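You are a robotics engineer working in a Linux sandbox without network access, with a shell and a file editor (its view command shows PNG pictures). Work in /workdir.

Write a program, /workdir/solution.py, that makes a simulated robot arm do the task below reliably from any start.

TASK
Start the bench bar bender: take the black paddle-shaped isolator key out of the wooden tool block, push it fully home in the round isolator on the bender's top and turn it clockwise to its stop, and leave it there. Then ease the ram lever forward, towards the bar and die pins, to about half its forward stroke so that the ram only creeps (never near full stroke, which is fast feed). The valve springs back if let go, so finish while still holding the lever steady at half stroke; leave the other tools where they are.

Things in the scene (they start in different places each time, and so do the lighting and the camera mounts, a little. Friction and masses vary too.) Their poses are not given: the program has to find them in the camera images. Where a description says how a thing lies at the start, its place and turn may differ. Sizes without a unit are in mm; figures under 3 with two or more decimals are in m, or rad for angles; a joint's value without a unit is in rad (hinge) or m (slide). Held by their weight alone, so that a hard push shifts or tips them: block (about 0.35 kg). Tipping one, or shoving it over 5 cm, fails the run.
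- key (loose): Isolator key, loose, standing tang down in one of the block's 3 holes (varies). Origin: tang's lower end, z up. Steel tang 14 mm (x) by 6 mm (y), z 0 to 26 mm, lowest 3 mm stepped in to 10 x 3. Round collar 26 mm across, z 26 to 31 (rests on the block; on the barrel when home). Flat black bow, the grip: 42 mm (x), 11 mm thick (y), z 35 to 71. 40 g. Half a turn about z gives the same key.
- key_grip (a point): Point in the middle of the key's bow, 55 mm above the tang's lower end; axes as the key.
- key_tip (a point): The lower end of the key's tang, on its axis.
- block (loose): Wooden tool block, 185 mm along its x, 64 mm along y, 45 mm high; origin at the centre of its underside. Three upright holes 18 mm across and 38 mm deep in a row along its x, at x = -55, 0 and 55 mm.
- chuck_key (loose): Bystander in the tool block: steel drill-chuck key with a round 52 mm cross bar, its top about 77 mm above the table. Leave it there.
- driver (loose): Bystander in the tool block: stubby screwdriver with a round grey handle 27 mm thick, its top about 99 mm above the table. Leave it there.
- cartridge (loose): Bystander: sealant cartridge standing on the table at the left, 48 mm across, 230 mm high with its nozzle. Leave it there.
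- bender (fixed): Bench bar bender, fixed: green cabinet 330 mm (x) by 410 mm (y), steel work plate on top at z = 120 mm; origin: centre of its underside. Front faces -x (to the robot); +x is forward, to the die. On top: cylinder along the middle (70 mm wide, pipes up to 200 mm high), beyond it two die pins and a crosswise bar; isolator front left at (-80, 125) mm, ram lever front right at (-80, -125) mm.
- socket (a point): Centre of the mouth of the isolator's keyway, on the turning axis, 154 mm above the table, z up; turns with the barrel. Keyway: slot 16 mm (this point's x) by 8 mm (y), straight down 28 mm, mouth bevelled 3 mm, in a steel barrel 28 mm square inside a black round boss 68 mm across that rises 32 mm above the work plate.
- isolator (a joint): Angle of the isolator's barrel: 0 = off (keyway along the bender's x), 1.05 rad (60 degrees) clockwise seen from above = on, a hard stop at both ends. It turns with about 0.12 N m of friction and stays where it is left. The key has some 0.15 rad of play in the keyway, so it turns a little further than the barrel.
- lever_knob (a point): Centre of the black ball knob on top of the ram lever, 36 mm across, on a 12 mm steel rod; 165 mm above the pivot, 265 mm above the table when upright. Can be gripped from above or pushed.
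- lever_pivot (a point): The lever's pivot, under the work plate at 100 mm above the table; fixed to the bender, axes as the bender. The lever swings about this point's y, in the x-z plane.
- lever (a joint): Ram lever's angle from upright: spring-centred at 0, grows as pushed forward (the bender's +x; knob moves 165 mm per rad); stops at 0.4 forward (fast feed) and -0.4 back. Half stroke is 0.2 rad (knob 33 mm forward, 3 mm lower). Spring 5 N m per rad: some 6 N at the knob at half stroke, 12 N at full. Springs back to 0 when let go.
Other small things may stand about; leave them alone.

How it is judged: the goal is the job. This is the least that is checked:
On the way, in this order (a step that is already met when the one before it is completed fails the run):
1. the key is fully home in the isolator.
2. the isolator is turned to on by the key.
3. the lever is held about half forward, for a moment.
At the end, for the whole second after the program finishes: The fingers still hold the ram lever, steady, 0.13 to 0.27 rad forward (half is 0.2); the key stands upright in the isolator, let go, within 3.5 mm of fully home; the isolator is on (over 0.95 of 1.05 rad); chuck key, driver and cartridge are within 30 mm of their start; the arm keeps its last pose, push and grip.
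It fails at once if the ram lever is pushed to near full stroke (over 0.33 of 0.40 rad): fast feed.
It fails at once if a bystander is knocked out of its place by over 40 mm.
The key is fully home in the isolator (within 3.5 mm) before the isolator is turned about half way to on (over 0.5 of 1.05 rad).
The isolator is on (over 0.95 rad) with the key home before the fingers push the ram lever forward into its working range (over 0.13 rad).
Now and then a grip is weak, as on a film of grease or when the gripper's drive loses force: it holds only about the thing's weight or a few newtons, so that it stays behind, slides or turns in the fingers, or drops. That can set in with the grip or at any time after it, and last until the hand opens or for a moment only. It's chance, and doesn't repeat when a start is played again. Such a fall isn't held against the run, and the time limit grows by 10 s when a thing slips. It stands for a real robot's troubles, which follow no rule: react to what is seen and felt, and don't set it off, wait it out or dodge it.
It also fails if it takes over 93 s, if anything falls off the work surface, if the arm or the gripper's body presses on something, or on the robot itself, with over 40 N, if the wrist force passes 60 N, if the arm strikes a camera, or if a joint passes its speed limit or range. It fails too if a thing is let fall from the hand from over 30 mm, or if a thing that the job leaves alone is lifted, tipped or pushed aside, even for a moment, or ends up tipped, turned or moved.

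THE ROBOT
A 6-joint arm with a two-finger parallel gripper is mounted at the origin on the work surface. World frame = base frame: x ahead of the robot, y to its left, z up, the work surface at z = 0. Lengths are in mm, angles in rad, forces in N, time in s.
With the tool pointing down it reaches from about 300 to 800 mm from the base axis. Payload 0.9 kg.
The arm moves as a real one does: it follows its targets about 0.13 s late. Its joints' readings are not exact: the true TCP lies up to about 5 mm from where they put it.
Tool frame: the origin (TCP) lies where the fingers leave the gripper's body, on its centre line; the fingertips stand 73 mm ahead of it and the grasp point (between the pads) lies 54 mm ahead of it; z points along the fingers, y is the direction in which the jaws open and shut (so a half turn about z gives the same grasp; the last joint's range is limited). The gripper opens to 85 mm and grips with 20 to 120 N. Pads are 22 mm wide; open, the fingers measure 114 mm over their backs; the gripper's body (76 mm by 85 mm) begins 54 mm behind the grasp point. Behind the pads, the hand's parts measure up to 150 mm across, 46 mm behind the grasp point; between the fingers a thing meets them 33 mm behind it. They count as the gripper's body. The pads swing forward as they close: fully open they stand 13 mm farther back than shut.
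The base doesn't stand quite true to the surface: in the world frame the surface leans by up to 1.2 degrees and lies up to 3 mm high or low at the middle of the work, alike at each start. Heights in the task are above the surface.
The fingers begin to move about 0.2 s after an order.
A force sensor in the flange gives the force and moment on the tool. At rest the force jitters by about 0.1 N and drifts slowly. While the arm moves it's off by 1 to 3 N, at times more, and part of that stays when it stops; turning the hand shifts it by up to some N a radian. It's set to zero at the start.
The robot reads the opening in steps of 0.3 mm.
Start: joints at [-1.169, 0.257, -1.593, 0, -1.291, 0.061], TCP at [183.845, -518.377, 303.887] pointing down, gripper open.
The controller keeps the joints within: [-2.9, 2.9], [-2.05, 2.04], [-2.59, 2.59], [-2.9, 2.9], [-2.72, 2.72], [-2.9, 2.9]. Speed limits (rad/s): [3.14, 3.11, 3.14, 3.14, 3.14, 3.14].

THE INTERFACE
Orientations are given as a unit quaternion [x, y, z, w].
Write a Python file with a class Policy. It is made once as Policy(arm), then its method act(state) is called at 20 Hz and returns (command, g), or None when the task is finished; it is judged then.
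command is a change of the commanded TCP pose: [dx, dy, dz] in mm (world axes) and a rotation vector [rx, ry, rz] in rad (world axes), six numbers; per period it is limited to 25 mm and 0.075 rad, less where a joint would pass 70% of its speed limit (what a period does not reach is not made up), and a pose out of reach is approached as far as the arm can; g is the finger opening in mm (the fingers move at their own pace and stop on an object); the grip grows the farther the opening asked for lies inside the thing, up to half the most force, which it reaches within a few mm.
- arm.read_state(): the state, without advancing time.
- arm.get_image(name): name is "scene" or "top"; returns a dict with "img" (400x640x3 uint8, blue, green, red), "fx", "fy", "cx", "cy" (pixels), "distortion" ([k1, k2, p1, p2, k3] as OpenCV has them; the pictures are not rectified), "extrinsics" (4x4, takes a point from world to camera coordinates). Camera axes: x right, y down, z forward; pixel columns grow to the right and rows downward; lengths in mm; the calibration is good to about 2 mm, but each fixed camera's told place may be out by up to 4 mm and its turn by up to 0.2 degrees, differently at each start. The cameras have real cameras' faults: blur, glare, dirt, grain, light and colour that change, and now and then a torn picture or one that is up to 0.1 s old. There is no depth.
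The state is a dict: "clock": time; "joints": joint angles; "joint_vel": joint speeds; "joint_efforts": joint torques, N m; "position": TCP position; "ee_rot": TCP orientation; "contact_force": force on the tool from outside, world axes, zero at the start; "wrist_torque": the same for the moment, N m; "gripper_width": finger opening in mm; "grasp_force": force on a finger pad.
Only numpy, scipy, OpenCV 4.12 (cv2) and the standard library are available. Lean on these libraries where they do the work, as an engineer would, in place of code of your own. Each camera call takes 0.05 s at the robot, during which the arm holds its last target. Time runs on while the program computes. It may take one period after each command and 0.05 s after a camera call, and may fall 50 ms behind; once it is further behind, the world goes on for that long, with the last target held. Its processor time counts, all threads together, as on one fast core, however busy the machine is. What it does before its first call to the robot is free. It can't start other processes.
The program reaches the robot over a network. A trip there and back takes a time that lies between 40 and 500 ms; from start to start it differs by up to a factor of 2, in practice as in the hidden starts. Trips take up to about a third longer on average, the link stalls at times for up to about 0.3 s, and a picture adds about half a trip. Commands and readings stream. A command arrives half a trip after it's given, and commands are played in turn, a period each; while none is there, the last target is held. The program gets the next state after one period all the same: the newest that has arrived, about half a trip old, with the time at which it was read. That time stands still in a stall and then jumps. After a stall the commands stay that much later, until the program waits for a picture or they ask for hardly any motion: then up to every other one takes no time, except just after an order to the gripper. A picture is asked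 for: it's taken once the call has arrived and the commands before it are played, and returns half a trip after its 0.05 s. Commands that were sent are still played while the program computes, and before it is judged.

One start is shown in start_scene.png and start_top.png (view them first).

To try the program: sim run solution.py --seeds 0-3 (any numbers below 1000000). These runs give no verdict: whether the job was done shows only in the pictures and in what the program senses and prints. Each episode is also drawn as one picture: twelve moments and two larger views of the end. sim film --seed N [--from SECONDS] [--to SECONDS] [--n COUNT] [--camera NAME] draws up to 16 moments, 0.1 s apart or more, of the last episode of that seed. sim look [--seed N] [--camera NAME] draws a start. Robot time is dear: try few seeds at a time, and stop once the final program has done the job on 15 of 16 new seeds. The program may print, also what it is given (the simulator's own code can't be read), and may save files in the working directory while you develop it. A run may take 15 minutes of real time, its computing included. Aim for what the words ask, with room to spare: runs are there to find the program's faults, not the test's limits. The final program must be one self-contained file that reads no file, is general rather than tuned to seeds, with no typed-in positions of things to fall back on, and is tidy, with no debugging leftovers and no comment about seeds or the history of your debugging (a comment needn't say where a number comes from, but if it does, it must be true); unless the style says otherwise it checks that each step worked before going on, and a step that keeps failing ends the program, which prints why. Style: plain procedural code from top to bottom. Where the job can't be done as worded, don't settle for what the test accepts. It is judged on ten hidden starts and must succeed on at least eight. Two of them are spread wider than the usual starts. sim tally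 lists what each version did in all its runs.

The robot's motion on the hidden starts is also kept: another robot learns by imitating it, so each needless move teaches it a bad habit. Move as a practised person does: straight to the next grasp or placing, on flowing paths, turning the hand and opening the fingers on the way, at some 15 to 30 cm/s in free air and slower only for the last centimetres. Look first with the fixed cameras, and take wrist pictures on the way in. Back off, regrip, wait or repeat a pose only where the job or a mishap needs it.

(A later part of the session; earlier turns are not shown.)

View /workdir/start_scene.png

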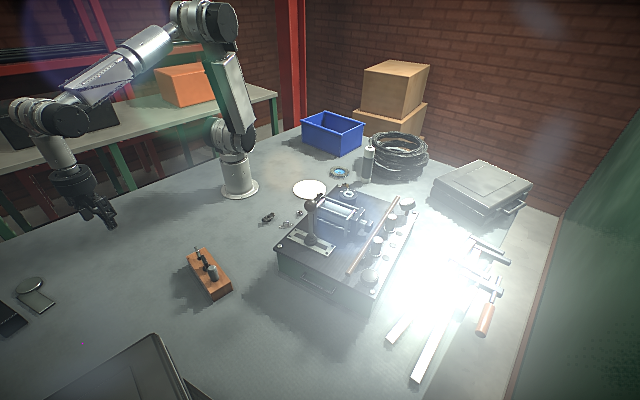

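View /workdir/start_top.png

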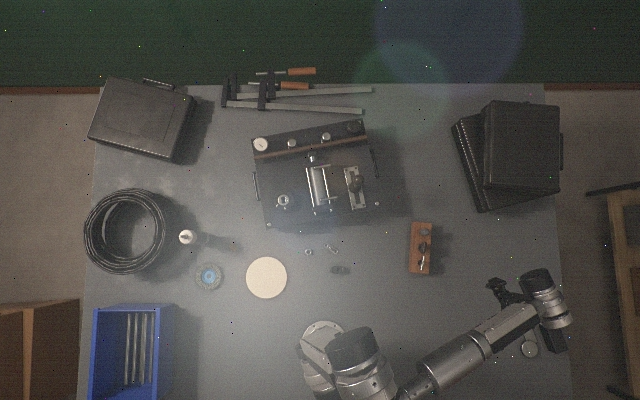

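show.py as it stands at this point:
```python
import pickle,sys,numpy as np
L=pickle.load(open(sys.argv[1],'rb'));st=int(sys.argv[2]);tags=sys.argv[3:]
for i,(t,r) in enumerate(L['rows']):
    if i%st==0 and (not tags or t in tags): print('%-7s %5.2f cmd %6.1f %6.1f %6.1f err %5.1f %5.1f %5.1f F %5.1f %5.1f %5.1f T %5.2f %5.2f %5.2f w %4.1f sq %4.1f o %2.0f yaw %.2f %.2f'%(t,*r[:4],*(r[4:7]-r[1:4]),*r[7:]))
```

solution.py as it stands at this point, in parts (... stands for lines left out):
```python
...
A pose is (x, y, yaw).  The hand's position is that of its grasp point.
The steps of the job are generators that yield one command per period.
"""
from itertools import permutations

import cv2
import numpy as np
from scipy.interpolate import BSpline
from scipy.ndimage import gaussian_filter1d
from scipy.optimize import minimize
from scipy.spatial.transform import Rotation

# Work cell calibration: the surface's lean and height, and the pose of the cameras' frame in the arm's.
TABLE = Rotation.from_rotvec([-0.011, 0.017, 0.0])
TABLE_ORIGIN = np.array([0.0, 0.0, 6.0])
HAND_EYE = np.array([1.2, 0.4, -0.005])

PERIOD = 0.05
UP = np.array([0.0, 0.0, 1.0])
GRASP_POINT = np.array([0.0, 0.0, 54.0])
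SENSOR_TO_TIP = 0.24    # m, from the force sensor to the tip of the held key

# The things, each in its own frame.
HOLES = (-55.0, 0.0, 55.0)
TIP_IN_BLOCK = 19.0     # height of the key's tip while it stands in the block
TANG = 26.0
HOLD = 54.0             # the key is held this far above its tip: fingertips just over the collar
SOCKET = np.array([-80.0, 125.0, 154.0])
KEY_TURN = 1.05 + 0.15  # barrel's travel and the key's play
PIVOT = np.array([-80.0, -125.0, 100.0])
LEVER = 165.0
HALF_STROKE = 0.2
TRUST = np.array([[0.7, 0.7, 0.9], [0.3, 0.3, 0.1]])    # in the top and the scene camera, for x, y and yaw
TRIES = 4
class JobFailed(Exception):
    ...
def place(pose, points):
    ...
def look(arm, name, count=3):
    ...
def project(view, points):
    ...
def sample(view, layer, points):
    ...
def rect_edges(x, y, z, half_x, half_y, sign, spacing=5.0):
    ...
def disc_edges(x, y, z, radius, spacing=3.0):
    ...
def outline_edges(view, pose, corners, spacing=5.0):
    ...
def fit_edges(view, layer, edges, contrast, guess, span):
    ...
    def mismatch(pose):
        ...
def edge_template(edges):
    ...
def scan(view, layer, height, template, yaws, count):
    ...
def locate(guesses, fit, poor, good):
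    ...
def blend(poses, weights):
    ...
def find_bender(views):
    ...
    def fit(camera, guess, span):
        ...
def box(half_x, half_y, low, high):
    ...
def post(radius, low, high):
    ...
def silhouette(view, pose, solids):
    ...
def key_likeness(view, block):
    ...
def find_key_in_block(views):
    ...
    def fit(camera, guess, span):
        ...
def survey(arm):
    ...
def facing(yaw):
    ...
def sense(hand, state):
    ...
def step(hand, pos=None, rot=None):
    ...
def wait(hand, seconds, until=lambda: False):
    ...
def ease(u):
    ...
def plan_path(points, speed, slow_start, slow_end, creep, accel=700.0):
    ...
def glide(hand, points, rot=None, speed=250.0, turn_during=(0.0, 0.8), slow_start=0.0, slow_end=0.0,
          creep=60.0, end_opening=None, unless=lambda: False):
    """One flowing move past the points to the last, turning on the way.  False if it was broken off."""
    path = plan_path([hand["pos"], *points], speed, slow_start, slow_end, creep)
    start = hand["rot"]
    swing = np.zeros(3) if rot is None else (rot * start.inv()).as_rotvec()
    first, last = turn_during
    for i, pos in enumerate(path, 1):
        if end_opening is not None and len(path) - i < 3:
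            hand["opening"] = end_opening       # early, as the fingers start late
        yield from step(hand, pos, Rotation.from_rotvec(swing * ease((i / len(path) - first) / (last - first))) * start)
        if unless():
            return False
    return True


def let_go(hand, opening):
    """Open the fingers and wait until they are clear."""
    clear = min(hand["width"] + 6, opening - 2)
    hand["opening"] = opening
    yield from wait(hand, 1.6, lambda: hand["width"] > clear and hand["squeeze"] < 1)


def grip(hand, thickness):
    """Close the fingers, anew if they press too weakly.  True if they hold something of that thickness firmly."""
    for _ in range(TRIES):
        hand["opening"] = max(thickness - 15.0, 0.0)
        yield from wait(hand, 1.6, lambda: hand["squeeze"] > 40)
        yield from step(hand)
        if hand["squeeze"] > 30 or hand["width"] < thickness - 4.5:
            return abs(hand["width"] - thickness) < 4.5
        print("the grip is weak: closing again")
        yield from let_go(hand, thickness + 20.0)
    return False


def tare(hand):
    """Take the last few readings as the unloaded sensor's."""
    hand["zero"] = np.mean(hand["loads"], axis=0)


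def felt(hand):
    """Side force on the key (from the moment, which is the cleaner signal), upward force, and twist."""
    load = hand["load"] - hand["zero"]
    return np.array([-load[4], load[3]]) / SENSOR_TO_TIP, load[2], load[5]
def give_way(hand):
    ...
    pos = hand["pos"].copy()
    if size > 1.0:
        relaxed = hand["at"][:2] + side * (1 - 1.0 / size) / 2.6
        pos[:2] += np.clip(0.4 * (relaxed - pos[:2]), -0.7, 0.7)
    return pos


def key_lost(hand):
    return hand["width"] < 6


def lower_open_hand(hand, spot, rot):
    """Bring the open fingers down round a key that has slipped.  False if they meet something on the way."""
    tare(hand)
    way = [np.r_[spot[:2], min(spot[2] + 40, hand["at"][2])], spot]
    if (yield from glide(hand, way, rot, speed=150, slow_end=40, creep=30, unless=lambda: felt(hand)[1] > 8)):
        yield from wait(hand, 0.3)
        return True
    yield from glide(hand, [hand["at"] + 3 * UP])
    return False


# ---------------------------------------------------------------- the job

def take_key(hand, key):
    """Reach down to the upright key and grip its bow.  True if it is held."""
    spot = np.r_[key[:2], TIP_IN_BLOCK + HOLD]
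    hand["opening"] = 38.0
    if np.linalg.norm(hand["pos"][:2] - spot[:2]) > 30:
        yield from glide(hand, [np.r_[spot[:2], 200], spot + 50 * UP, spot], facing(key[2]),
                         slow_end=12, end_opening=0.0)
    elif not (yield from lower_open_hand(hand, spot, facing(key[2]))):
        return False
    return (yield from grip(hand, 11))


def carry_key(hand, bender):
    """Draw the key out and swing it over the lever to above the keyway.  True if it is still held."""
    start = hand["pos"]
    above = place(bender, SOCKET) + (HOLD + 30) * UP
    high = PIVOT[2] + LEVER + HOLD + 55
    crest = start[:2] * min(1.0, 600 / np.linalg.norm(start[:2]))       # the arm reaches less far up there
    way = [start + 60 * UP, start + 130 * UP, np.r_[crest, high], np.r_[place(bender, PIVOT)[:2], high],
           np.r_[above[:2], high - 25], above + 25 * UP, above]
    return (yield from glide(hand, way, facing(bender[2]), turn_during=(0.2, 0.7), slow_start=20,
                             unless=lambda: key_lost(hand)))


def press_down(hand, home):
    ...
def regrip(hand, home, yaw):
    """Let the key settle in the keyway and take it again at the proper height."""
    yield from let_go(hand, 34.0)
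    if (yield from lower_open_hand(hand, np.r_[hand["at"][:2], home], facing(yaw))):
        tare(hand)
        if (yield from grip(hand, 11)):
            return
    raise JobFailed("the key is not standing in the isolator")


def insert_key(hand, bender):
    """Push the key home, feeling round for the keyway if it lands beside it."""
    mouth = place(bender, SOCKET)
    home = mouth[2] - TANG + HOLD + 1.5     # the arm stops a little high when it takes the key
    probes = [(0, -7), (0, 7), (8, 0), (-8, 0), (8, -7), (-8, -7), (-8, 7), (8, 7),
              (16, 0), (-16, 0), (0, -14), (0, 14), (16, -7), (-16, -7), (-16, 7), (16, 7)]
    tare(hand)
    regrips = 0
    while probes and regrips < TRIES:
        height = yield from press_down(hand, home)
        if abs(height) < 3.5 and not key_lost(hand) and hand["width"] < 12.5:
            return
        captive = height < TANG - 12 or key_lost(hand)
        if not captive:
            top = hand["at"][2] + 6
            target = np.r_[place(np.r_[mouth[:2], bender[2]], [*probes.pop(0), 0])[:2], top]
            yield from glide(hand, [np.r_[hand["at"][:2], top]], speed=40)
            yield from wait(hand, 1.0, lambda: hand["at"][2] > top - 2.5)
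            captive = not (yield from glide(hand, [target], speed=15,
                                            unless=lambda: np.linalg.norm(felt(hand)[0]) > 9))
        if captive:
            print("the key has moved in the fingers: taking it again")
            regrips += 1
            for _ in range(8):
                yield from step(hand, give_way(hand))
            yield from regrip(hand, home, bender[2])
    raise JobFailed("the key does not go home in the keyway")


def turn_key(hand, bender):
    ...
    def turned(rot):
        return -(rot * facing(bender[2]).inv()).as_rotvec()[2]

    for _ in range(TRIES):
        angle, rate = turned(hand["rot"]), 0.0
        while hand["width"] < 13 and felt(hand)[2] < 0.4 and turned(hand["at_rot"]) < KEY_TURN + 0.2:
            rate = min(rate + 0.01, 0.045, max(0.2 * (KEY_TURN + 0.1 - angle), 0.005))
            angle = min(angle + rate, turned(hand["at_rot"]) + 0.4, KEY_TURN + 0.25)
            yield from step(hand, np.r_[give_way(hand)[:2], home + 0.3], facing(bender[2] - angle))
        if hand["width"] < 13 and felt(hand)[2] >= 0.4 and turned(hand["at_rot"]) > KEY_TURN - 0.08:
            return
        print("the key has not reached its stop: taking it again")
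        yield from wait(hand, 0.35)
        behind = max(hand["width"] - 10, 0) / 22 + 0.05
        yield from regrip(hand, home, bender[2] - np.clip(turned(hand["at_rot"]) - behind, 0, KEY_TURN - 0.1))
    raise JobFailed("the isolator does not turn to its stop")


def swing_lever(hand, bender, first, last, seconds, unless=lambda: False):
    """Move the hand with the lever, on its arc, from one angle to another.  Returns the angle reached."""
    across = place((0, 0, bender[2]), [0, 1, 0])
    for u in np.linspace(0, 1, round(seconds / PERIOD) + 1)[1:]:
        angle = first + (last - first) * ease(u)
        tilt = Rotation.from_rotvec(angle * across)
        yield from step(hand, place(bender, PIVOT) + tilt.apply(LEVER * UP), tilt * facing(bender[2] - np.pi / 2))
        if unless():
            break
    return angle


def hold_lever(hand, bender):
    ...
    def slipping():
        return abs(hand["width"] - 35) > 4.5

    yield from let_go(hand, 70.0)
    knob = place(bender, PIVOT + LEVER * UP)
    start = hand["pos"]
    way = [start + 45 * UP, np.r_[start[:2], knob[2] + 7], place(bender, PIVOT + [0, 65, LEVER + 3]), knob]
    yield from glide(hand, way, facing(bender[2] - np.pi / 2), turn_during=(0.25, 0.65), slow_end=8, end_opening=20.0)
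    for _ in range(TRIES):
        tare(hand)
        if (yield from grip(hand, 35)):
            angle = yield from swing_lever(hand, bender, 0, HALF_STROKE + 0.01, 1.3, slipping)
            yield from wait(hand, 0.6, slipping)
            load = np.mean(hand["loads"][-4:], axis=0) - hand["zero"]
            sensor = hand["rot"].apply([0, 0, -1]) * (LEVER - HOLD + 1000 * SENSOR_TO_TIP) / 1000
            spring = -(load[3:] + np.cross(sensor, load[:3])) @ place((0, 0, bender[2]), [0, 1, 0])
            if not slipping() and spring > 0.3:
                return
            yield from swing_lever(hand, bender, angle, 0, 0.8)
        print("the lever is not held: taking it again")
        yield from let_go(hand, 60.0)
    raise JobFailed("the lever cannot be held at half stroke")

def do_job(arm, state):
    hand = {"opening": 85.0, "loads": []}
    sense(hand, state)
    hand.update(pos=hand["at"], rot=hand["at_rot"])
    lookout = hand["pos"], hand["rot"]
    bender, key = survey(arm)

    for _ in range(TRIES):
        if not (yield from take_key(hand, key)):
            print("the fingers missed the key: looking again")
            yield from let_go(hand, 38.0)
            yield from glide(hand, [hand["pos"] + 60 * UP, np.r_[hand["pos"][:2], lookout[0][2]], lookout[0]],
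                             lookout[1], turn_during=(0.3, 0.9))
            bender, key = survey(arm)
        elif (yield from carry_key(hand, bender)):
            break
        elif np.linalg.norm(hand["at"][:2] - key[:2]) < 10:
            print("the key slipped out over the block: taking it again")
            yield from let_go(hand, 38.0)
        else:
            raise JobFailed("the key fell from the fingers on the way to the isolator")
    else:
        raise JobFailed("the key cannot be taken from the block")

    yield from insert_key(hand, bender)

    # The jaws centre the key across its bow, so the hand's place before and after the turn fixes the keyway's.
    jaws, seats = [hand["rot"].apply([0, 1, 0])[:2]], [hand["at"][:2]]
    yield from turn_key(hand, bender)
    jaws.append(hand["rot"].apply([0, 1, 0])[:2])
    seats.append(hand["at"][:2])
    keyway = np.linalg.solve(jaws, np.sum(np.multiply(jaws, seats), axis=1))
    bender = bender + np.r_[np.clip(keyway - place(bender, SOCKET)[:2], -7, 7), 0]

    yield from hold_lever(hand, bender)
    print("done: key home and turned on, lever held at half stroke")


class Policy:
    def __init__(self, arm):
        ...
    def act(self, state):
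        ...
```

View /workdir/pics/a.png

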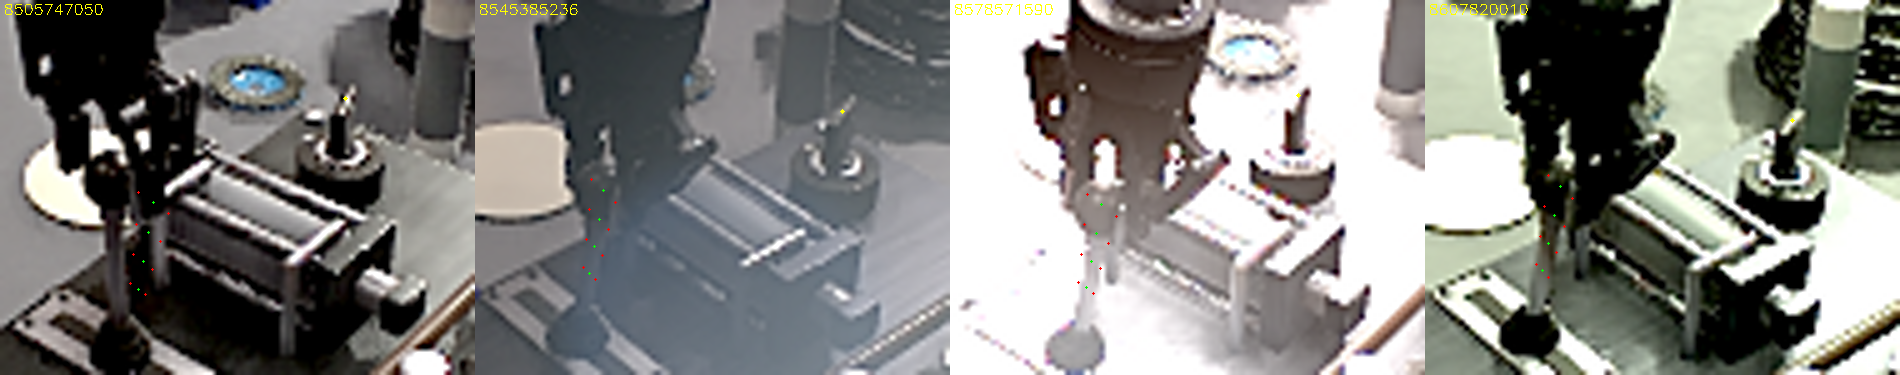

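```bash
cd /workdir; python3 - <<'E'
s=open('solution.py').read()
def rep(a,b):
    global s
    assert s.count(a)==1,a
    s=s.replace(a,b)
rep('''    first, last = turn_during
''','''    first, last = turn_during
    periods = max(len(path), int(1.5 * np.linalg.norm(swing) / (last - first) / (TURN_SPEED * PERIOD)) + 1)
    path = make_interp_spline(np.linspace(0, 1, len(path)), path, k=1)(np.linspace(0, 1, periods))
''')
rep("import BSpline","import BSpline, make_interp_spline")
rep("PERIOD = 0.05\n","PERIOD = 0.05\nTURN_SPEED = 1.2\n")
rep('''    clear = min(hand["width"] + 6, opening - 2)
    hand["opening"] = opening
    yield from wait(hand, 1.6, lambda: hand["width"] > clear and hand["squeeze"] < 1)
''','''    hand["opening"] = min(max(opening, hand["width"] + 15), 85.0)
    clear = min(hand["width"] + 6, 83.0)
    yield from wait(hand, 0.3)
    yield from wait(hand, 1.3, lambda: hand["width"] > clear and hand["squeeze"] < 1)
''')
rep('''            captive = not (yield from glide(hand, [target], speed=15,
                                            unless=lambda: np.linalg.norm(felt(hand)[0]) > 9))
''','''            yield from glide(hand, [target], speed=15, unless=pinned)
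            yield from wait(hand, 0.3, pinned)
            captive = pinned()
''')
rep('''    mouth = place(bender, SOCKET)
''','''    def pinned():
        return np.linalg.norm(felt(hand)[0]) > 6

    mouth = place(bender, SOCKET)
''')
rep('''        captive = height < TANG - 12 or key_lost(hand)
        if not captive:
''','''        captive = height < TANG - 12 or key_lost(hand)
        if not captive:
            # Hop to the next place to try.  A key that cannot move sideways is in the keyway after all.
''')
rep('''            for _ in range(8):
                yield from step(hand, give_way(hand))
''','''            for _ in range(6):
                yield from step(hand, np.r_[give_way(hand)[:2], hand["at"][2] + 0.5])
''')
rep('''            yield from wait(hand, 1.0, lambda: hand["at"][2] > top - 2.5)''','''            yield from wait(hand, 1.0, lambda: hand["at"][2] > top - 3.5)''')
rep("        yield from let_go(hand, 60.0)\n","        yield from let_go(hand, 60.0)\n        yield from wait(hand, 0.2)\n")
open('solution.py','w').write(s)
E
cat > kin.py <<'E'
import pickle,glob,numpy as np
Q=np.vstack([pickle.load(open(f,'rb')).get('q',np.zeros((0,13))) for f in glob.glob('data/s_*')])
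from scipy.spatial.transform import Rotation as R
z=R.from_quat(Q[:,9:]).apply([0,0,1]);a=Q[:,1];b=Q[:,1]-Q[:,2];c,s=np.cos(Q[:,0]),np.sin(Q[:,0]);o=0*a
r=Q[:,6]*c+Q[:,7]*s;zr=z[:,0]*c+z[:,1]*s
A=np.vstack([np.c_[np.sin(a),np.sin(b),np.cos(b),zr,o,o+1],np.c_[np.cos(a),np.cos(b),-np.sin(b),z[:,2],o+1,o]])
x=np.linalg.lstsq(A,np.r_[r,Q[:,8]],rcond=None)[0];print(x,np.abs(A@x-np.r_[r,Q[:,8]]).max());print(Q[:,:6].min(0),Q[:,:6].max(0))
for h in (73,130,200,265,300,374): print(h,np.sqrt((x[0]+np.hypot(x[1],x[2]))**2-(h+54+x[3]-x[4])**2)+x[5])
E
python3 kin.py
i=24; for f in turn,lever slide; do (cat solution.py hook.py; echo "FAULT='$f'"; cat fault.py) > f_$i.py; echo == $f; sim run f_$i.py --seeds $i | grep -v drawn; i=$((i+1)); done
```

```text
[ 4.09830447e+02  4.62496615e+02 -4.49605343e-01  2.35568121e+02
  2.70709064e+02  2.06447184e-01] 1.4846325594867267
[-1.16942179  0.12190893 -1.72204121 -0.03207697 -1.58007452 -0.60387086] [ 0.46065582  0.70350255 -1.23447142  0.02537774 -0.98204885  1.98809291]
73 867.6837076792795
130 859.7387996451282
200 844.632641048622
265 825.0572939535864
300 812.1693683787878
374 779.0624318775351
== turn,lever
seed 24: ran (34.17 s, 0.38 s of it while the program computed)
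  peaks (forces smoothed over 0.04 s; joint_speed as a share of its limit): {'wrist_N': 21.95, 'joint_speed': 0.33}
  printed:
    the key has moved in the fingers: taking it again
    the key has not reached its stop: taking it again
    the lever is not held: taking it again
    done: key home and turned on, lever held at half stroke
    data/s_8708680856.pkl [ 0.7 -3.9  0. ]
1 run
== slide
seed 25: ran (30.68 s, 0.38 s of it while the program computed)
  peaks (forces smoothed over 0.04 s; joint_speed as a share of its limit): {'wrist_N': 35.52, 'joint_speed': 0.28}
  printed:
    the key has moved in the fingers: taking it again
    the key has moved in the fingers: taking it again
    done: key home and turned on, lever held at half stroke
    data/s_8760268431.pkl [ 0.5 -0.2  0. ]
1 run
```

```bash
cd /workdir; python3 show.py data/s_8708680856.pkl 4 carry_key press_down insert_key | cut -c1-145 | awk '$2<20' | head -70; echo;  python3 show.py data/s_8760268431.pkl 3 press_down insert_key grip| cut -c1-145 | awk '$2>9'
```

```text
carry_key  6.03 cmd  592.9 -291.0   76.2 err   0.5  -0.3  -2.0 F   0.2  -1.6   0.5 T  0.00 -0.04  0.05 w 10.9 sq 11.3 o  0 yaw -0.28 -0.28
carry_key  6.22 cmd  592.9 -291.0   86.9 err   0.4  -0.3 -13.0 F  -0.2  -1.9   0.9 T  0.01 -0.04  0.05 w 10.9 sq  8.7 o  0 yaw -0.28 -0.28
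carry_key  6.39 cmd  592.9 -291.0  107.7 err  -1.7   0.3 -33.0 F   0.2  -1.6  -1.1 T -0.02 -0.02  0.04 w 10.9 sq  8.4 o  0 yaw -0.28 -0.28
carry_key  6.62 cmd  592.9 -291.0  151.9 err  -1.5  -0.1 -60.1 F   1.2  -2.1  -0.8 T -0.01  0.00  0.05 w 10.9 sq  8.1 o  0 yaw -0.28 -0.28
carry_key  6.81 cmd  589.1 -289.1  201.5 err   2.9  -2.9 -79.0 F  -1.0  -1.2  -2.9 T -0.01 -0.04  0.03 w 10.9 sq  8.1 o  0 yaw -0.28 -0.28
carry_key  7.02 cmd  577.4 -283.4  249.8 err  14.1  -9.6 -77.1 F  -0.5  -0.3   0.3 T -0.01 -0.04  0.04 w 10.9 sq  8.1 o  0 yaw -0.26 -0.28
carry_key  7.22 cmd  563.0 -276.1  297.1 err  19.8 -14.0 -73.5 F  -1.0  -2.3  -0.5 T -0.02 -0.03  0.05 w 10.9 sq  8.1 o  0 yaw -0.23 -0.27
carry_key  7.42 cmd  547.5 -255.8  339.5 err  22.8 -28.3 -69.8 F  -1.0  -1.3  -0.6 T -0.01 -0.02  0.05 w 10.9 sq  8.5 o  0 yaw -0.20 -0.25
carry_key  7.62 cmd  534.0 -216.1  365.7 err  21.3 -57.2 -50.0 F  -0.4  -2.1   0.2 T -0.04 -0.02  0.05 w 10.9 sq  8.5 o  0 yaw -0.16 -0.22
carry_key  7.81 cmd  524.5 -167.9  373.9 err  18.1 -79.3 -19.9 F  -1.2  -1.3   0.3 T -0.04 -0.00  0.05 w 10.9 sq  8.5 o  0 yaw -0.12 -0.19
carry_key  8.01 cmd  517.9 -118.3  373.5 err  12.9 -85.0   0.0 F   1.1  -1.4   2.0 T -0.01 -0.00  0.06 w 10.9 sq  8.5 o  0 yaw -0.08 -0.15
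carry_key  8.21 cmd  513.2  -68.6  371.8 err   8.7 -85.3   6.0 F   0.9  -2.4  -0.9 T -0.00  0.01  0.06 w 10.9 sq  8.5 o  0 yaw -0.04 -0.11
carry_key  8.43 cmd  510.2  -18.8  368.9 err   5.4 -81.2   7.9 F   0.7  -3.8   0.3 T -0.00  0.00  0.07 w 10.9 sq  8.5 o  0 yaw -0.02 -0.07
carry_key  8.62 cmd  508.6   31.1  365.1 err   3.5 -83.3   9.7 F  -0.5  -0.2  -1.0 T -0.01 -0.02  0.07 w 10.9 sq  8.5 o  0 yaw -0.00 -0.04
carry_key  8.82 cmd  508.4   80.8  360.3 err   1.6 -81.2  11.1 F   1.9  -3.3   1.2 T -0.01 -0.01  0.07 w 10.9 sq  8.5 o  0 yaw -0.00 -0.02
carry_key  9.01 cmd  508.5  130.1  352.0 err   0.3 -84.9  17.7 F   0.8  -0.9  -0.6 T -0.01 -0.01  0.06 w 10.9 sq  8.5 o  0 yaw -0.00 -0.01
carry_key  9.22 cmd  508.6  176.1  334.5 err  -1.2 -79.6  27.6 F   1.4  -2.2  -0.7 T -0.01 -0.02  0.06 w 10.9 sq  8.5 o  0 yaw -0.00 -0.01
carry_key  9.42 cmd  508.7  194.6  300.6 err  -0.6 -49.6  50.3 F  -0.4  -0.9   0.7 T  0.01 -0.00  0.05 w 10.9 sq  8.5 o  0 yaw -0.00 -0.01
carry_key  9.62 cmd  508.7  194.6  258.3 err   1.7  -9.1  69.1 F   0.9  -1.8   0.5 T  0.08  0.00  0.08 w 10.9 sq  8.5 o  0 yaw -0.00 -0.00
carry_key  9.79 cmd  508.7  194.6  239.7 err   1.7  -2.1  53.9 F  -1.5  -2.1   0.6 T  0.01  0.02  0.05 w 10.9 sq  8.5 o  0 yaw -0.00 -0.00
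press_down 10.02 cmd  508.7  194.6  238.0 err   1.5  -2.0  16.0 F   0.6  -1.4  -0.6 T -0.00  0.01  0.05 w 10.9 sq  8.5 o  0 yaw -0.00 -0.00
press_down 10.22 cmd  508.7  194.6  235.6 err   0.9  -1.2   5.8 F  -0.2  -2.0   0.3 T -0.00  0.02  0.06 w 10.9 sq  8.5 o  0 yaw -0.00 -0.00
press_down 10.42 cmd  508.7  194.6  231.2 err   0.6  -0.4   8.3 F  -0.2  -1.7  -0.2 T -0.00  0.01  0.05 w 10.9 sq  8.5 o  0 yaw -0.00 -0.00
press_down 10.61 cmd  508.7  194.6  227.4 err   0.2  -0.3   6.7 F   0.1  -1.5   0.2 T -0.00  0.00  0.05 w 10.9 sq  8.5 o  0 yaw -0.00 -0.00
press_down 10.82 cmd  508.7  194.6  223.0 err   0.2  -0.2   7.6 F   0.7  -1.3  -0.0 T  0.00  0.00  0.04 w 10.9 sq  8.5 o  0 yaw -0.00 -0.00
press_down 11.02 cmd  508.7  194.6  219.0 err   0.1  -0.2   6.8 F   0.4  -0.9   0.2 T -0.01 -0.00  0.04 w 10.9 sq  8.5 o  0 yaw -0.00 -0.00
press_down 11.21 cmd  508.7  194.6  214.6 err   0.1  -0.2   7.7 F   0.3  -1.4  -0.0 T -0.01 -0.00  0.05 w 10.9 sq  8.5 o  0 yaw -0.00 -0.00
press_down 11.42 cmd  508.7  194.6  210.6 err   0.1  -0.2   6.9 F   0.1  -1.8  -0.2 T -0.01  0.02  0.07 w 10.9 sq  8.5 o  0 yaw -0.00 -0.00
press_down 11.62 cmd  508.7  194.6  209.3 err   0.1  -0.2   4.1 F  -0.4  -1.2  -0.2 T -0.00  0.01  0.04 w 10.9 sq  8.5 o  0 yaw -0.00 -0.00
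press_down 11.82 cmd  508.7  194.6  206.2 err   0.0  -0.2   3.8 F   0.9  -2.2  -0.7 T -0.01 -0.02  0.06 w 10.9 sq  8.5 o  0 yaw -0.00 -0.00
press_down 12.01 cmd  508.7  194.6  204.6 err   0.2  -0.1   4.4 F   1.0  -1.8   0.3 T -0.03 -0.01  0.04 w 10.9 sq  8.5 o  0 yaw -0.00 -0.00
press_down 12.22 cmd  508.8  194.4  202.1 err  -0.0  -0.0   3.9 F   0.1  -2.9   1.4 T -0.24  0.00  0.05 w 10.9 sq  9.5 o  0 yaw -0.00 -0.00
press_down 12.39 cmd  508.8  194.3  200.2 err   0.0   0.1   4.5 F   0.1  -3.0   1.4 T -0.30  0.00  0.05 w 10.9 sq  9.9 o  0 yaw -0.00 -0.00
press_down 12.62 cmd  508.8  194.3  197.8 err  -0.0   0.1   3.9 F   0.6  -3.1   1.4 T -0.29  0.01  0.06 w 10.9 sq  8.7 o  0 yaw -0.00 -0.00
press_down 12.81 cmd  508.8  194.2  192.3 err   0.0   0.2   7.7 F   0.7  -3.7   0.9 T -0.34 -0.01  0.06 w 10.9 sq  8.7 o  0 yaw -0.00 -0.00
press_down 13.02 cmd  509.0  193.8  190.1 err   0.1   0.7   7.0 F   0.3  -7.8   8.9 T -1.31 -0.03  0.02 w 11.2 sq 10.8 o  0 yaw -0.00 -0.00
press_down 13.22 cmd  508.9  193.6  186.5 err  -0.5   0.7   4.7 F   0.6  -4.0   0.4 T -0.49  0.01  0.05 w 12.3 sq  2.9 o  0 yaw -0.00 -0.00
press_down 13.42 cmd  508.4  192.6  185.2 err   0.0   0.7   4.6 F   0.8  -7.7   2.3 T -1.30  0.03  0.04 w 11.4 sq  8.5 o  0 yaw -0.00 -0.00
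press_down 13.61 cmd  508.5  191.6  182.6 err  -0.3   1.5   3.7 F  -0.1  -7.6   0.4 T -1.30 -0.05  0.05 w 11.2 sq  8.6 o  0 yaw -0.00 -0.00
press_down 13.79 cmd  508.1  191.4  180.4 err   0.0   0.9   4.6 F   0.5  -4.9   0.7 T -0.64  0.03  0.06 w 10.9 sq  8.5 o  0 yaw -0.00 -0.00
press_down 14.01 cmd  508.4  191.8  178.3 err   0.1   0.2   3.8 F  -0.1  -1.7   0.3 T -0.00  0.00  0.04 w 10.9 sq  8.5 o  0 yaw -0.00 -0.00
press_down 14.22 cmd  508.4  191.8  176.1 err   0.0  -0.0   4.3 F   0.9  -1.4  -0.2 T -0.00 -0.01  0.04 w 10.9 sq  8.5 o  0 yaw -0.00 -0.00
press_down 14.43 cmd  508.4  191.8  173.9 err   0.1  -0.1   3.7 F   1.1  -0.5   0.1 T  0.00 -0.00  0.02 w 10.9 sq  8.5 o  0 yaw -0.00 -0.00
press_down 14.59 cmd  508.4  191.8  171.6 err   0.1  -0.2   4.5 F   1.0  -1.7  -0.5 T -0.00 -0.02  0.04 w 10.9 sq  8.5 o  0 yaw -0.00 -0.00
press_down 14.82 cmd  508.6  191.6  170.2 err   0.6   0.1   4.9 F  -0.8  -4.0  12.0 T -0.53  0.21  0.05 w 10.9 sq 12.9 o  0 yaw -0.00 -0.00
insert_key 15.01 cmd  509.4  191.0  175.5 err   0.8   0.8  -0.5 F  -0.6  -5.3  21.1 T -0.87  0.24  0.04 w 10.9 sq 13.8 o  0 yaw -0.00 -0.00
press_down 17.22 cmd  509.8  190.7  181.5 err   0.2  -0.3   2.6 F   0.6  -1.4  -1.0 T -0.01 -0.03  0.05 w 10.0 sq 59.4 o  0 yaw -0.00 -0.00
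press_down 17.40 cmd  509.8  190.7  179.2 err   0.2  -0.3   4.9 F   0.1  -1.6  -1.0 T -0.01 -0.03  0.05 w 10.0 sq 59.4 o  0 yaw -0.00 -0.00
press_down 17.60 cmd  509.8  190.6  179.1 err   0.5  -0.0   5.0 F  -3.7  -1.7   0.8 T -0.09  0.77  0.03 w 10.0 sq 59.6 o  0 yaw -0.00 -0.00

press_down  9.22 cmd  500.4  146.1  238.0 err   1.4  -2.0  24.2 F   0.8   0.1   0.2 T -0.03  0.01  0.01 w  8.9 sq 60.7 o  0 yaw -0.06 -0.06
press_down  9.36 cmd  500.4  146.1  238.0 err   1.2  -1.9   8.2 F   0.5   0.2   0.5 T -0.02 -0.00  0.00 w  8.9 sq 60.7 o  0 yaw -0.06 -0.06
press_down  9.51 cmd  500.4  146.1  234.0 err   0.8  -1.1   6.5 F  -0.5   0.1   0.4 T -0.01 -0.01 -0.00 w  8.9 sq 60.7 o  0 yaw -0.06 -0.06
press_down  9.66 cmd  500.4  146.1  231.1 err   0.6  -0.5   8.3 F  -0.5  -0.2   0.5 T  0.01 -0.01  0.00 w  8.9 sq 60.7 o  0 yaw -0.06 -0.06
press_down  9.81 cmd  500.4  146.1  228.7 err   0.4  -0.3   6.5 F   0.2  -0.1   0.3 T -0.01  0.00  0.00 w  8.9 sq 60.7 o  0 yaw -0.06 -0.06
press_down  9.97 cmd  500.4  146.1  224.5 err   0.1  -0.3   7.1 F  -0.0  -0.1   0.4 T -0.02 -0.01 -0.00 w  8.9 sq 60.7 o  0 yaw -0.06 -0.06
press_down 10.12 cmd  500.4  146.1  221.8 err   0.2  -0.2   7.1 F  -0.5   0.3   0.4 T -0.00 -0.03 -0.01 w  8.9 sq 60.7 o  0 yaw -0.06 -0.06
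press_down 10.27 cmd  500.4  146.1  218.2 err  -0.0  -0.3   6.8 F  -0.4   0.3   0.5 T -0.01  0.12  0.00 w  8.9 sq 60.8 o  0 yaw -0.06 -0.06
press_down 10.41 cmd  500.4  146.1  215.0 err  -0.0  -0.2   7.2 F  -1.2  -0.5   1.0 T  0.02  0.13 -0.00 w  8.9 sq 60.8 o  0 yaw -0.06 -0.06
press_down 10.56 cmd  500.4  146.1  211.6 err  -0.0  -0.2   7.1 F  -1.8  -0.6  -0.1 T  0.01  0.16 -0.01 w  8.9 sq 60.8 o  0 yaw -0.06 -0.06
press_down 10.72 cmd  500.4  146.1  209.3 err   0.0  -0.1   5.9 F  -1.2   0.4   0.8 T -0.00  0.17 -0.01 w  8.9 sq 60.8 o  0 yaw -0.06 -0.06
press_down 10.87 cmd  500.4  146.1  208.7 err   0.0  -0.1   3.3 F  -1.1  -0.0   1.7 T -0.01  0.22  0.00 w  8.9 sq 60.8 o  0 yaw -0.06 -0.06
press_down 11.01 cmd  500.4  146.1  205.8 err  -0.0  -0.1   4.1 F  -1.5   0.1   0.3 T -0.00  0.17 -0.01 w  8.9 sq 60.8 o  0 yaw -0.06 -0.06
press_down 11.16 cmd  500.4  146.0  204.7 err   0.1  -0.0   4.3 F  -1.7   0.7   1.4 T -0.01  0.27 -0.00 w  8.9 sq 60.8 o  0 yaw -0.06 -0.06
press_down 11.32 cmd  500.4  146.0  202.7 err   0.0   0.0   3.6 F  -1.7   0.5   0.5 T -0.00  0.23 -0.01 w  8.9 sq 60.8 o  0 yaw -0.06 -0.06
press_down 11.46 cmd  500.4  146.0  200.8 err   0.0   0.0   4.3 F  -1.3   0.1   1.1 T -0.00  0.26 -0.00 w  8.9 sq 60.8 o  0 yaw -0.06 -0.06
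press_down 11.61 cmd  500.2  146.0  200.1 err   0.6   0.1   4.9 F  -4.8  -0.7  15.4 T -0.18  1.05 -0.01 w  8.9 sq 62.6 o  0 yaw -0.06 -0.06
press_down 11.77 cmd  499.3  145.8  200.4 err   1.7   0.4   4.5 F  -7.3  -1.7  24.6 T -0.36  1.62  0.00 w  8.9 sq 63.7 o  0 yaw -0.06 -0.06
press_down 11.91 cmd  498.8  145.7  201.0 err   2.3   0.6   3.8 F  -8.4  -1.9  30.9 T -0.42  1.83 -0.00 w  8.9 sq 64.5 o  0 yaw -0.06 -0.06
press_down 12.06 cmd  498.5  145.6  201.2 err   2.5   0.6   3.6 F  -8.3  -1.5  34.9 T -0.34  1.77  0.01 w  8.9 sq 65.0 o  0 yaw -0.06 -0.06
press_down 12.21 cmd  498.6  145.7  201.2 err   2.3   0.5   3.5 F  -6.6  -1.0  33.9 T -0.20  1.47  0.01 w  8.9 sq 64.9 o  0 yaw -0.06 -0.06
press_down 12.36 cmd  498.9  145.8  201.2 err   2.0   0.3   3.5 F  -6.2  -0.6  32.8 T -0.15  1.36  0.02 w  8.9 sq 64.8 o  0 yaw -0.06 -0.06
press_down 12.51 cmd  499.0  145.9  201.2 err   1.8   0.3   3.5 F  -6.3  -0.8  32.9 T -0.16  1.36  0.01 w  8.9 sq 64.8 o  0 yaw -0.06 -0.06
press_down 12.65 cmd  499.0  145.9  201.2 err   1.8   0.3   3.5 F  -6.2  -0.6  32.4 T -0.16  1.37  0.01 w  8.9 sq 64.8 o  0 yaw -0.06 -0.06
press_down 12.81 cmd  499.0  145.9  201.2 err   1.8   0.3   3.5 F  -6.2  -0.8  32.8 T -0.16  1.37  0.01 w  8.9 sq 64.8 o  0 yaw -0.06 -0.06
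insert_key 12.97 cmd  499.1  145.9  201.6 err   1.8   0.2   3.1 F  -6.2  -0.8  32.6 T -0.16  1.36  0.02 w  8.9 sq 64.8 o  0 yaw -0.06 -0.06
insert_key 13.12 cmd  500.0  146.0  206.0 err   0.9   0.1  -1.3 F  -6.2  -0.7  32.7 T -0.16  1.37  0.02 w  8.9 sq 64.8 o  0 yaw -0.06 -0.06
insert_key 13.26 cmd  500.8  146.1  210.4 err   0.1   0.0  -5.7 F  -6.2  -1.1  32.8 T -0.16  1.37  0.02 w  8.9 sq 64.8 o  0 yaw -0.06 -0.06
insert_key 13.42 cmd  500.9  146.1  210.7 err  -0.4  -0.1  -5.7 F  -0.7   0.8   5.8 T  0.18  0.18  0.01 w  8.9 sq 61.4 o  0 yaw -0.06 -0.06
insert_key 13.56 cmd  500.9  146.1  210.7 err  -1.1  -0.4  -4.3 F  -0.5   0.9   0.3 T  0.13 -0.01  0.00 w  8.9 sq 60.7 o  0 yaw -0.06 -0.06
insert_key 13.72 cmd  500.9  146.1  210.7 err  -0.6  -0.2  -2.4 F  -0.6   0.3  -0.2 T -0.01 -0.02 -0.01 w  8.9 sq 60.7 o  0 yaw -0.06 -0.06
insert_key 13.86 cmd  500.7  144.8  210.7 err  -0.2   1.2  -1.0 F  -1.3   0.6  -0.4 T -0.01  0.10 -0.01 w  8.9 sq 60.7 o  0 yaw -0.06 -0.06
insert_key 14.02 cmd  500.4  142.6  210.7 err   0.1   3.4  -0.1 F  -2.1   0.2  -0.5 T -0.01  0.20 -0.02 w  8.9 sq 60.7 o  0 yaw -0.06 -0.06
insert_key 14.15 cmd  500.2  140.4  210.7 err   0.4   5.6   0.6 F  -2.2   0.8  -1.1 T  0.03  0.34 -0.00 w  8.9 sq 60.7 o  0 yaw -0.06 -0.06
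insert_key 14.31 cmd  500.0  139.1  210.7 err   1.0   5.5   1.7 F  -4.6   5.8  -1.4 T  1.04  0.91  0.02 w  8.9 sq 60.6 o  0 yaw -0.06 -0.06
insert_key 14.45 cmd  499.9  140.5  213.1 err   0.8   2.9  -0.4 F  -3.1   9.0  -1.2 T  2.01  0.55  0.03 w  8.9 sq 60.7 o  0 yaw -0.06 -0.06
insert_key 14.61 cmd  500.0  142.6  213.4 err   0.6   0.2  -0.4 F  -2.6  10.1  -1.4 T  2.36  0.41  0.03 w  8.9 sq 60.9 o  0 yaw -0.06 -0.06
grip    16.85 cmd  500.1  142.2  183.5 err   0.0   0.3   0.6 F  -0.7  -0.4   1.0 T -0.01 -0.02 -0.01 w 34.0 sq  0.0 o  0 yaw -0.06 -0.06
grip    17.02 cmd  500.1  142.2  183.5 err   0.1   0.2   0.6 F  -0.6  -0.0   1.0 T -0.00 -0.02 -0.01 w 34.0 sq  0.0 o  0 yaw -0.06 -0.06
grip    17.17 cmd  500.1  142.2  183.5 err   0.2  -0.1   0.6 F  -0.4  -0.1   1.0 T -0.01 -0.02 -0.01 w 24.6 sq  0.0 o  0 yaw -0.06 -0.06
grip    17.30 cmd  500.1  142.2  183.5 err   0.7   2.1   0.6 F  -1.6  11.4  16.7 T  2.23  0.42  0.08 w 10.0 sq 61.0 o  0 yaw -0.06 -0.06
press_down 17.46 cmd  500.2  144.3  180.5 err   0.8   0.2   3.4 F  -0.5  17.0   3.0 T  3.52  0.08  0.07 w 10.0 sq 60.4 o  0 yaw -0.06 -0.06
press_down 17.62 cmd  500.8  146.3  179.0 err   0.1  -2.0   4.8 F   0.2   9.0   2.0 T  1.85 -0.11  0.03 w 11.4 sq  9.8 o  0 yaw -0.06 -0.06
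press_down 17.73 cmd  501.2  146.7  178.1 err   0.3  -2.2   4.4 F   0.3   7.9   1.9 T  1.56 -0.09  0.03 w 11.4 sq  8.2 o  0 yaw -0.06 -0.06
press_down 17.91 cmd  501.6  146.4  176.0 err   0.1  -1.0   3.8 F  -0.0   5.6   2.1 T  1.16 -0.09  0.02 w 10.9 sq  8.9 o  0 yaw -0.06 -0.06
press_down 18.06 cmd  501.7  146.6  174.3 err   0.1  -1.1   4.4 F   0.4   4.1   2.4 T  0.93 -0.03  0.03 w 10.9 sq  9.7 o  0 yaw -0.06 -0.06
press_down 18.21 cmd  502.0  146.5  173.1 err   0.3  -0.9   3.9 F   0.7   3.4   1.8 T  0.66 -0.04  0.03 w 10.9 sq 10.1 o  0 yaw -0.06 -0.06
press_down 18.36 cmd  502.1  146.2  171.0 err  -0.1  -0.5   4.2 F  -1.2   1.8   8.8 T  0.46  0.13  0.01 w 10.9 sq 14.1 o  0 yaw -0.06 -0.06
insert_key 18.51 cmd  502.1  146.1  175.6 err   0.7  -0.3  -0.6 F  -1.6   1.3  16.2 T  0.30  0.17 -0.00 w 10.9 sq 12.7 o  0 yaw -0.06 -0.06
insert_key 18.67 cmd  503.1  145.9  175.5 err   0.9  -0.2  -0.5 F  -1.8  -0.5  24.0 T  0.09  0.25 -0.03 w 10.9 sq 15.5 o  0 yaw -0.06 -0.06
grip    20.16 cmd  503.1  145.3  183.5 err   0.1  -0.3   0.1 F   0.2  -0.6   0.1 T  0.02  0.01 -0.00 w 34.0 sq  0.0 o  0 yaw -0.06 -0.06
grip    20.32 cmd  503.1  145.3  183.5 err   0.1  -0.3   0.3 F   0.6  -0.4  -0.4 T  0.01  0.00  0.01 w 34.0 sq  0.0 o  0 yaw -0.06 -0.06
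grip    20.46 cmd  503.1  145.3  183.5 err   0.1  -0.2   0.4 F   0.3  -0.4  -0.1 T  0.01  0.00 -0.00 w 34.0 sq  0.0 o  0 yaw -0.06 -0.06
grip    20.61 cmd  503.1  145.3  183.5 err   0.1  -0.2   0.5 F   0.4  -0.3  -0.2 T  0.01  0.01  0.01 w 18.1 sq  0.0 o  0 yaw -0.06 -0.06
grip    20.77 cmd  503.1  145.3  183.5 err   0.1   0.2   0.6 F   0.3  -0.0  -0.1 T  0.13 -0.01  0.01 w 10.0 sq 60.5 o  0 yaw -0.06 -0.06
press_down 20.89 cmd  503.1  145.3  180.5 err   0.1   0.2   3.6 F   0.2  -0.2  -0.0 T  0.14 -0.00  0.01 w 10.0 sq 60.5 o  0 yaw -0.06 -0.06
press_down 21.07 cmd  503.1  145.3  179.2 err   0.1   0.2   4.9 F   0.2  -0.0   0.0 T  0.13 -0.01  0.01 w 10.0 sq 60.5 o  0 yaw -0.06 -0.06
press_down 21.21 cmd  503.1  145.3  179.1 err   0.6   0.4   5.0 F  -2.7  -0.7   1.0 T -0.00  0.57  0.00 w 10.0 sq 60.7 o  0 yaw -0.06 -0.06
grip    26.00 cmd  486.0 -103.7  265.0 err  -0.5   9.9   2.9 F   0.3  -0.3   0.1 T -0.02 -0.01  0.00 w 70.0 sq  0.0 o 20 yaw -1.63 -1.63
grip    26.17 cmd  486.0 -103.7  265.0 err  -0.4   1.6   1.0 F  -0.7   0.3   0.6 T -0.04 -0.01 -0.01 w 70.0 sq  0.0 o 20 yaw -1.63 -1.63
grip    26.31 cmd  486.0 -103.7  265.0 err  -0.2   0.4   0.7 F  -0.6   1.0   0.7 T -0.02 -0.02 -0.01 w 59.4 sq  0.0 o 20 yaw -1.63 -1.63
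grip    26.46 cmd  486.0 -103.7  265.0 err   0.1   0.2   0.7 F   2.0   1.2   1.1 T -0.04 -0.35 -0.01 w 36.8 sq  0.5 o 20 yaw -1.63 -1.63
```

```bash
cd /workdir; python3 - <<'E'
s=open('solution.py').read()
def rep(a,b):
    global s
    assert s.count(a)==1,a
    s=s.replace(a,b)
rep('''def take_key(hand, key):''','''def grip_bow(hand):
    """Grip the upright key's bow, a little higher if the fingertips catch its collar.  True if it is held."""
    if (yield from grip(hand, 11)):
        return True
    if hand["width"] < 20:
        return False
    yield from let_go(hand, 38.0)
    yield from glide(hand, [hand["pos"] + 6 * UP])
    return (yield from grip(hand, 11))


def take_key(hand, key):''')
rep('''        return False
    return (yield from grip(hand, 11))


def carry_key''','''        return False
    return (yield from grip_bow(hand))


def carry_key''')
rep('''above the keyway.  True if it is still held."""
    start = hand["pos"]
''','''above the keyway.  True if it gets there.

    If the grip weakens while the tang is still in its hole, the key is set down again.
    """
    def broken_off():
        return key_lost(hand) or (grip_weak(hand) and hand["pos"][2] < start[2] + TANG - 6)

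    start = hand["pos"]
''')
rep('''    return (yield from glide(hand, way, facing(bender[2]), turn_during=(0.2, 0.7), slow_start=20,
                             unless=lambda: key_lost(hand)))
''','''    if (yield from glide(hand, way, facing(bender[2]), turn_during=(0.2, 0.7), slow_start=20, unless=broken_off)):
        return True
    if not key_lost(hand):
        yield from glide(hand, [start + UP], speed=60)
    return False
''')
rep('''def key_lost(hand):''','''def grip_weak(hand):
    return hand["squeeze"] < 25


def key_lost(hand):''')
rep('if hand["squeeze"] > 30 or','if not grip_weak(hand) or')
rep('return abs(hand["width"] - 35) > 4.5','return abs(hand["width"] - 35) > 4.5 or grip_weak(hand)')
rep('''        tare(hand)
        if (yield from grip(hand, 11)):
            return
''','''        tare(hand)
        if (yield from grip_bow(hand)):
            return hand["at"][2]
''')
rep('''take it again at the proper height."""''','''take it again.  Returns the hand's height with the key home."""''')
rep("            yield from regrip(hand, home, bender[2])\n","            home = yield from regrip(hand, home, bender[2])\n")
rep('''        yield from regrip(hand, home, bender[2] - np.clip(turned(hand["at_rot"]) - behind, 0, KEY_TURN - 0.1))
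''','''        key_angle = np.clip(turned(hand["at_rot"]) - behind, 0, KEY_TURN - 0.1)
        home = yield from regrip(hand, home, bender[2] - key_angle)
''')
rep("the key slipped out over the block: taking it again","the key slipped at the block: taking it again")
rep('''        if abs(height) < 3.5 and not key_lost(hand) and hand["width"] < 12.5:''','''        if abs(height) < 3.5 and not key_lost(hand) and not grip_weak(hand):''')
open('solution.py','w').write(s)
E
cat > t9.py <<'E'
import pickle,sys,numpy as np
from solution import *
for f in sys.argv[1:]:
    G=pickle.load(open(f,'rb'));I=G['info'];T=[t for t,r in G['rows']];R=np.array([r for t,r in G['rows']])
    if 'swing_lever' not in T: continue
    k=T.index('swing_lever')-1
    while T[k]=='grip':k-=1
    ld=R[-4:,7:13].mean(0)-R[k-7:k+1,7:13].mean(0);y=I['bender'][2];ac=place((0,0,y),[0,1,0])
    print(round(-(ld[3:]+np.cross(Rotation.from_rotvec(.21*ac).apply([0,0,.351]),ld[:3]))@ac,2),end=' ')
E
python3 t9.py data/s_*; echo; cat solution.py hook.py > dev.py; mkdir -p old; mv data/s_* old; sim run dev.py --seeds 100-107 | grep -v drawn
```

```text
0.9 1.22 1.76 1.32 1.49 1.36 1.01 1.57 0.24 1.18 1.61 0.97 0.93 1.73 
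seed 100: ran (21.77 s, 0.37 s of it while the program computed)
  peaks (forces smoothed over 0.04 s; joint_speed as a share of its limit): {'wrist_N': 20.72, 'joint_speed': 0.28}
  printed:
    done: key home and turned on, lever held at half stroke
    data/s_8856812930.pkl [0.4 1.5 0. ]
seed 101: ran (22.87 s, 0.38 s of it while the program computed)
  peaks (forces smoothed over 0.04 s; joint_speed as a share of its limit): {'wrist_N': 25.62, 'joint_speed': 0.27}
  printed:
    done: key home and turned on, lever held at half stroke
    data/s_8857064356.pkl [-0.4  0.5  0. ]
seed 102: ran (22.79 s, 0.37 s of it while the program computed)
  peaks (forces smoothed over 0.04 s; joint_speed as a share of its limit): {'wrist_N': 21.75, 'joint_speed': 0.27}
  printed:
    done: key home and turned on, lever held at half stroke
    data/s_8857818309.pkl [-2.9 -2.5  0. ]
seed 103: ran (23.81 s, 0.36 s of it while the program computed)
  peaks (forces smoothed over 0.04 s; joint_speed as a share of its limit): {'wrist_N': 24.84, 'joint_speed': 0.27}
  printed:
    done: key home and turned on, lever held at half stroke
    data/s_8858197028.pkl [-1.7 -1.   0. ]
seed 104: ran (21.02 s, 0.38 s of it while the program computed)
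  peaks (forces smoothed over 0.04 s; joint_speed as a share of its limit): {'wrist_N': 20.81, 'joint_speed': 0.28}
  printed:
    done: key home and turned on, lever held at half stroke
    data/s_8886394365.pkl [ 2.3 -0.9  0. ]
seed 105: ran (28.03 s, 0.39 s of it while the program computed)
  peaks (forces smoothed over 0.04 s; joint_speed as a share of its limit): {'wrist_N': 21.45, 'joint_speed': 0.28}
  printed:
    the key slipped at the block: taking it again
    the key has moved in the fingers: taking it again
    done: key home and turned on, lever held at half stroke
    data/s_8902969776.pkl [-4.5 -5.2  0. ]
seed 106: ran (22.11 s, 0.36 s of it while the program computed)
  peaks (forces smoothed over 0.04 s; joint_speed as a share of its limit): {'wrist_N': 21.2, 'joint_speed': 0.28}
  printed:
    done: key home and turned on, lever held at half stroke
    data/s_8888188170.pkl [0.4 0.2 0. ]
seed 107: ran (23.34 s, 0.36 s of it while the program computed)
  peaks (forces smoothed over 0.04 s; joint_speed as a share of its limit): {'wrist_N': 21.67, 'joint_speed': 0.28}
  printed:
    done: key home and turned on, lever held at half stroke
    data/s_8889484183.pkl [1.7 4.7 0. ]
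8 run
```

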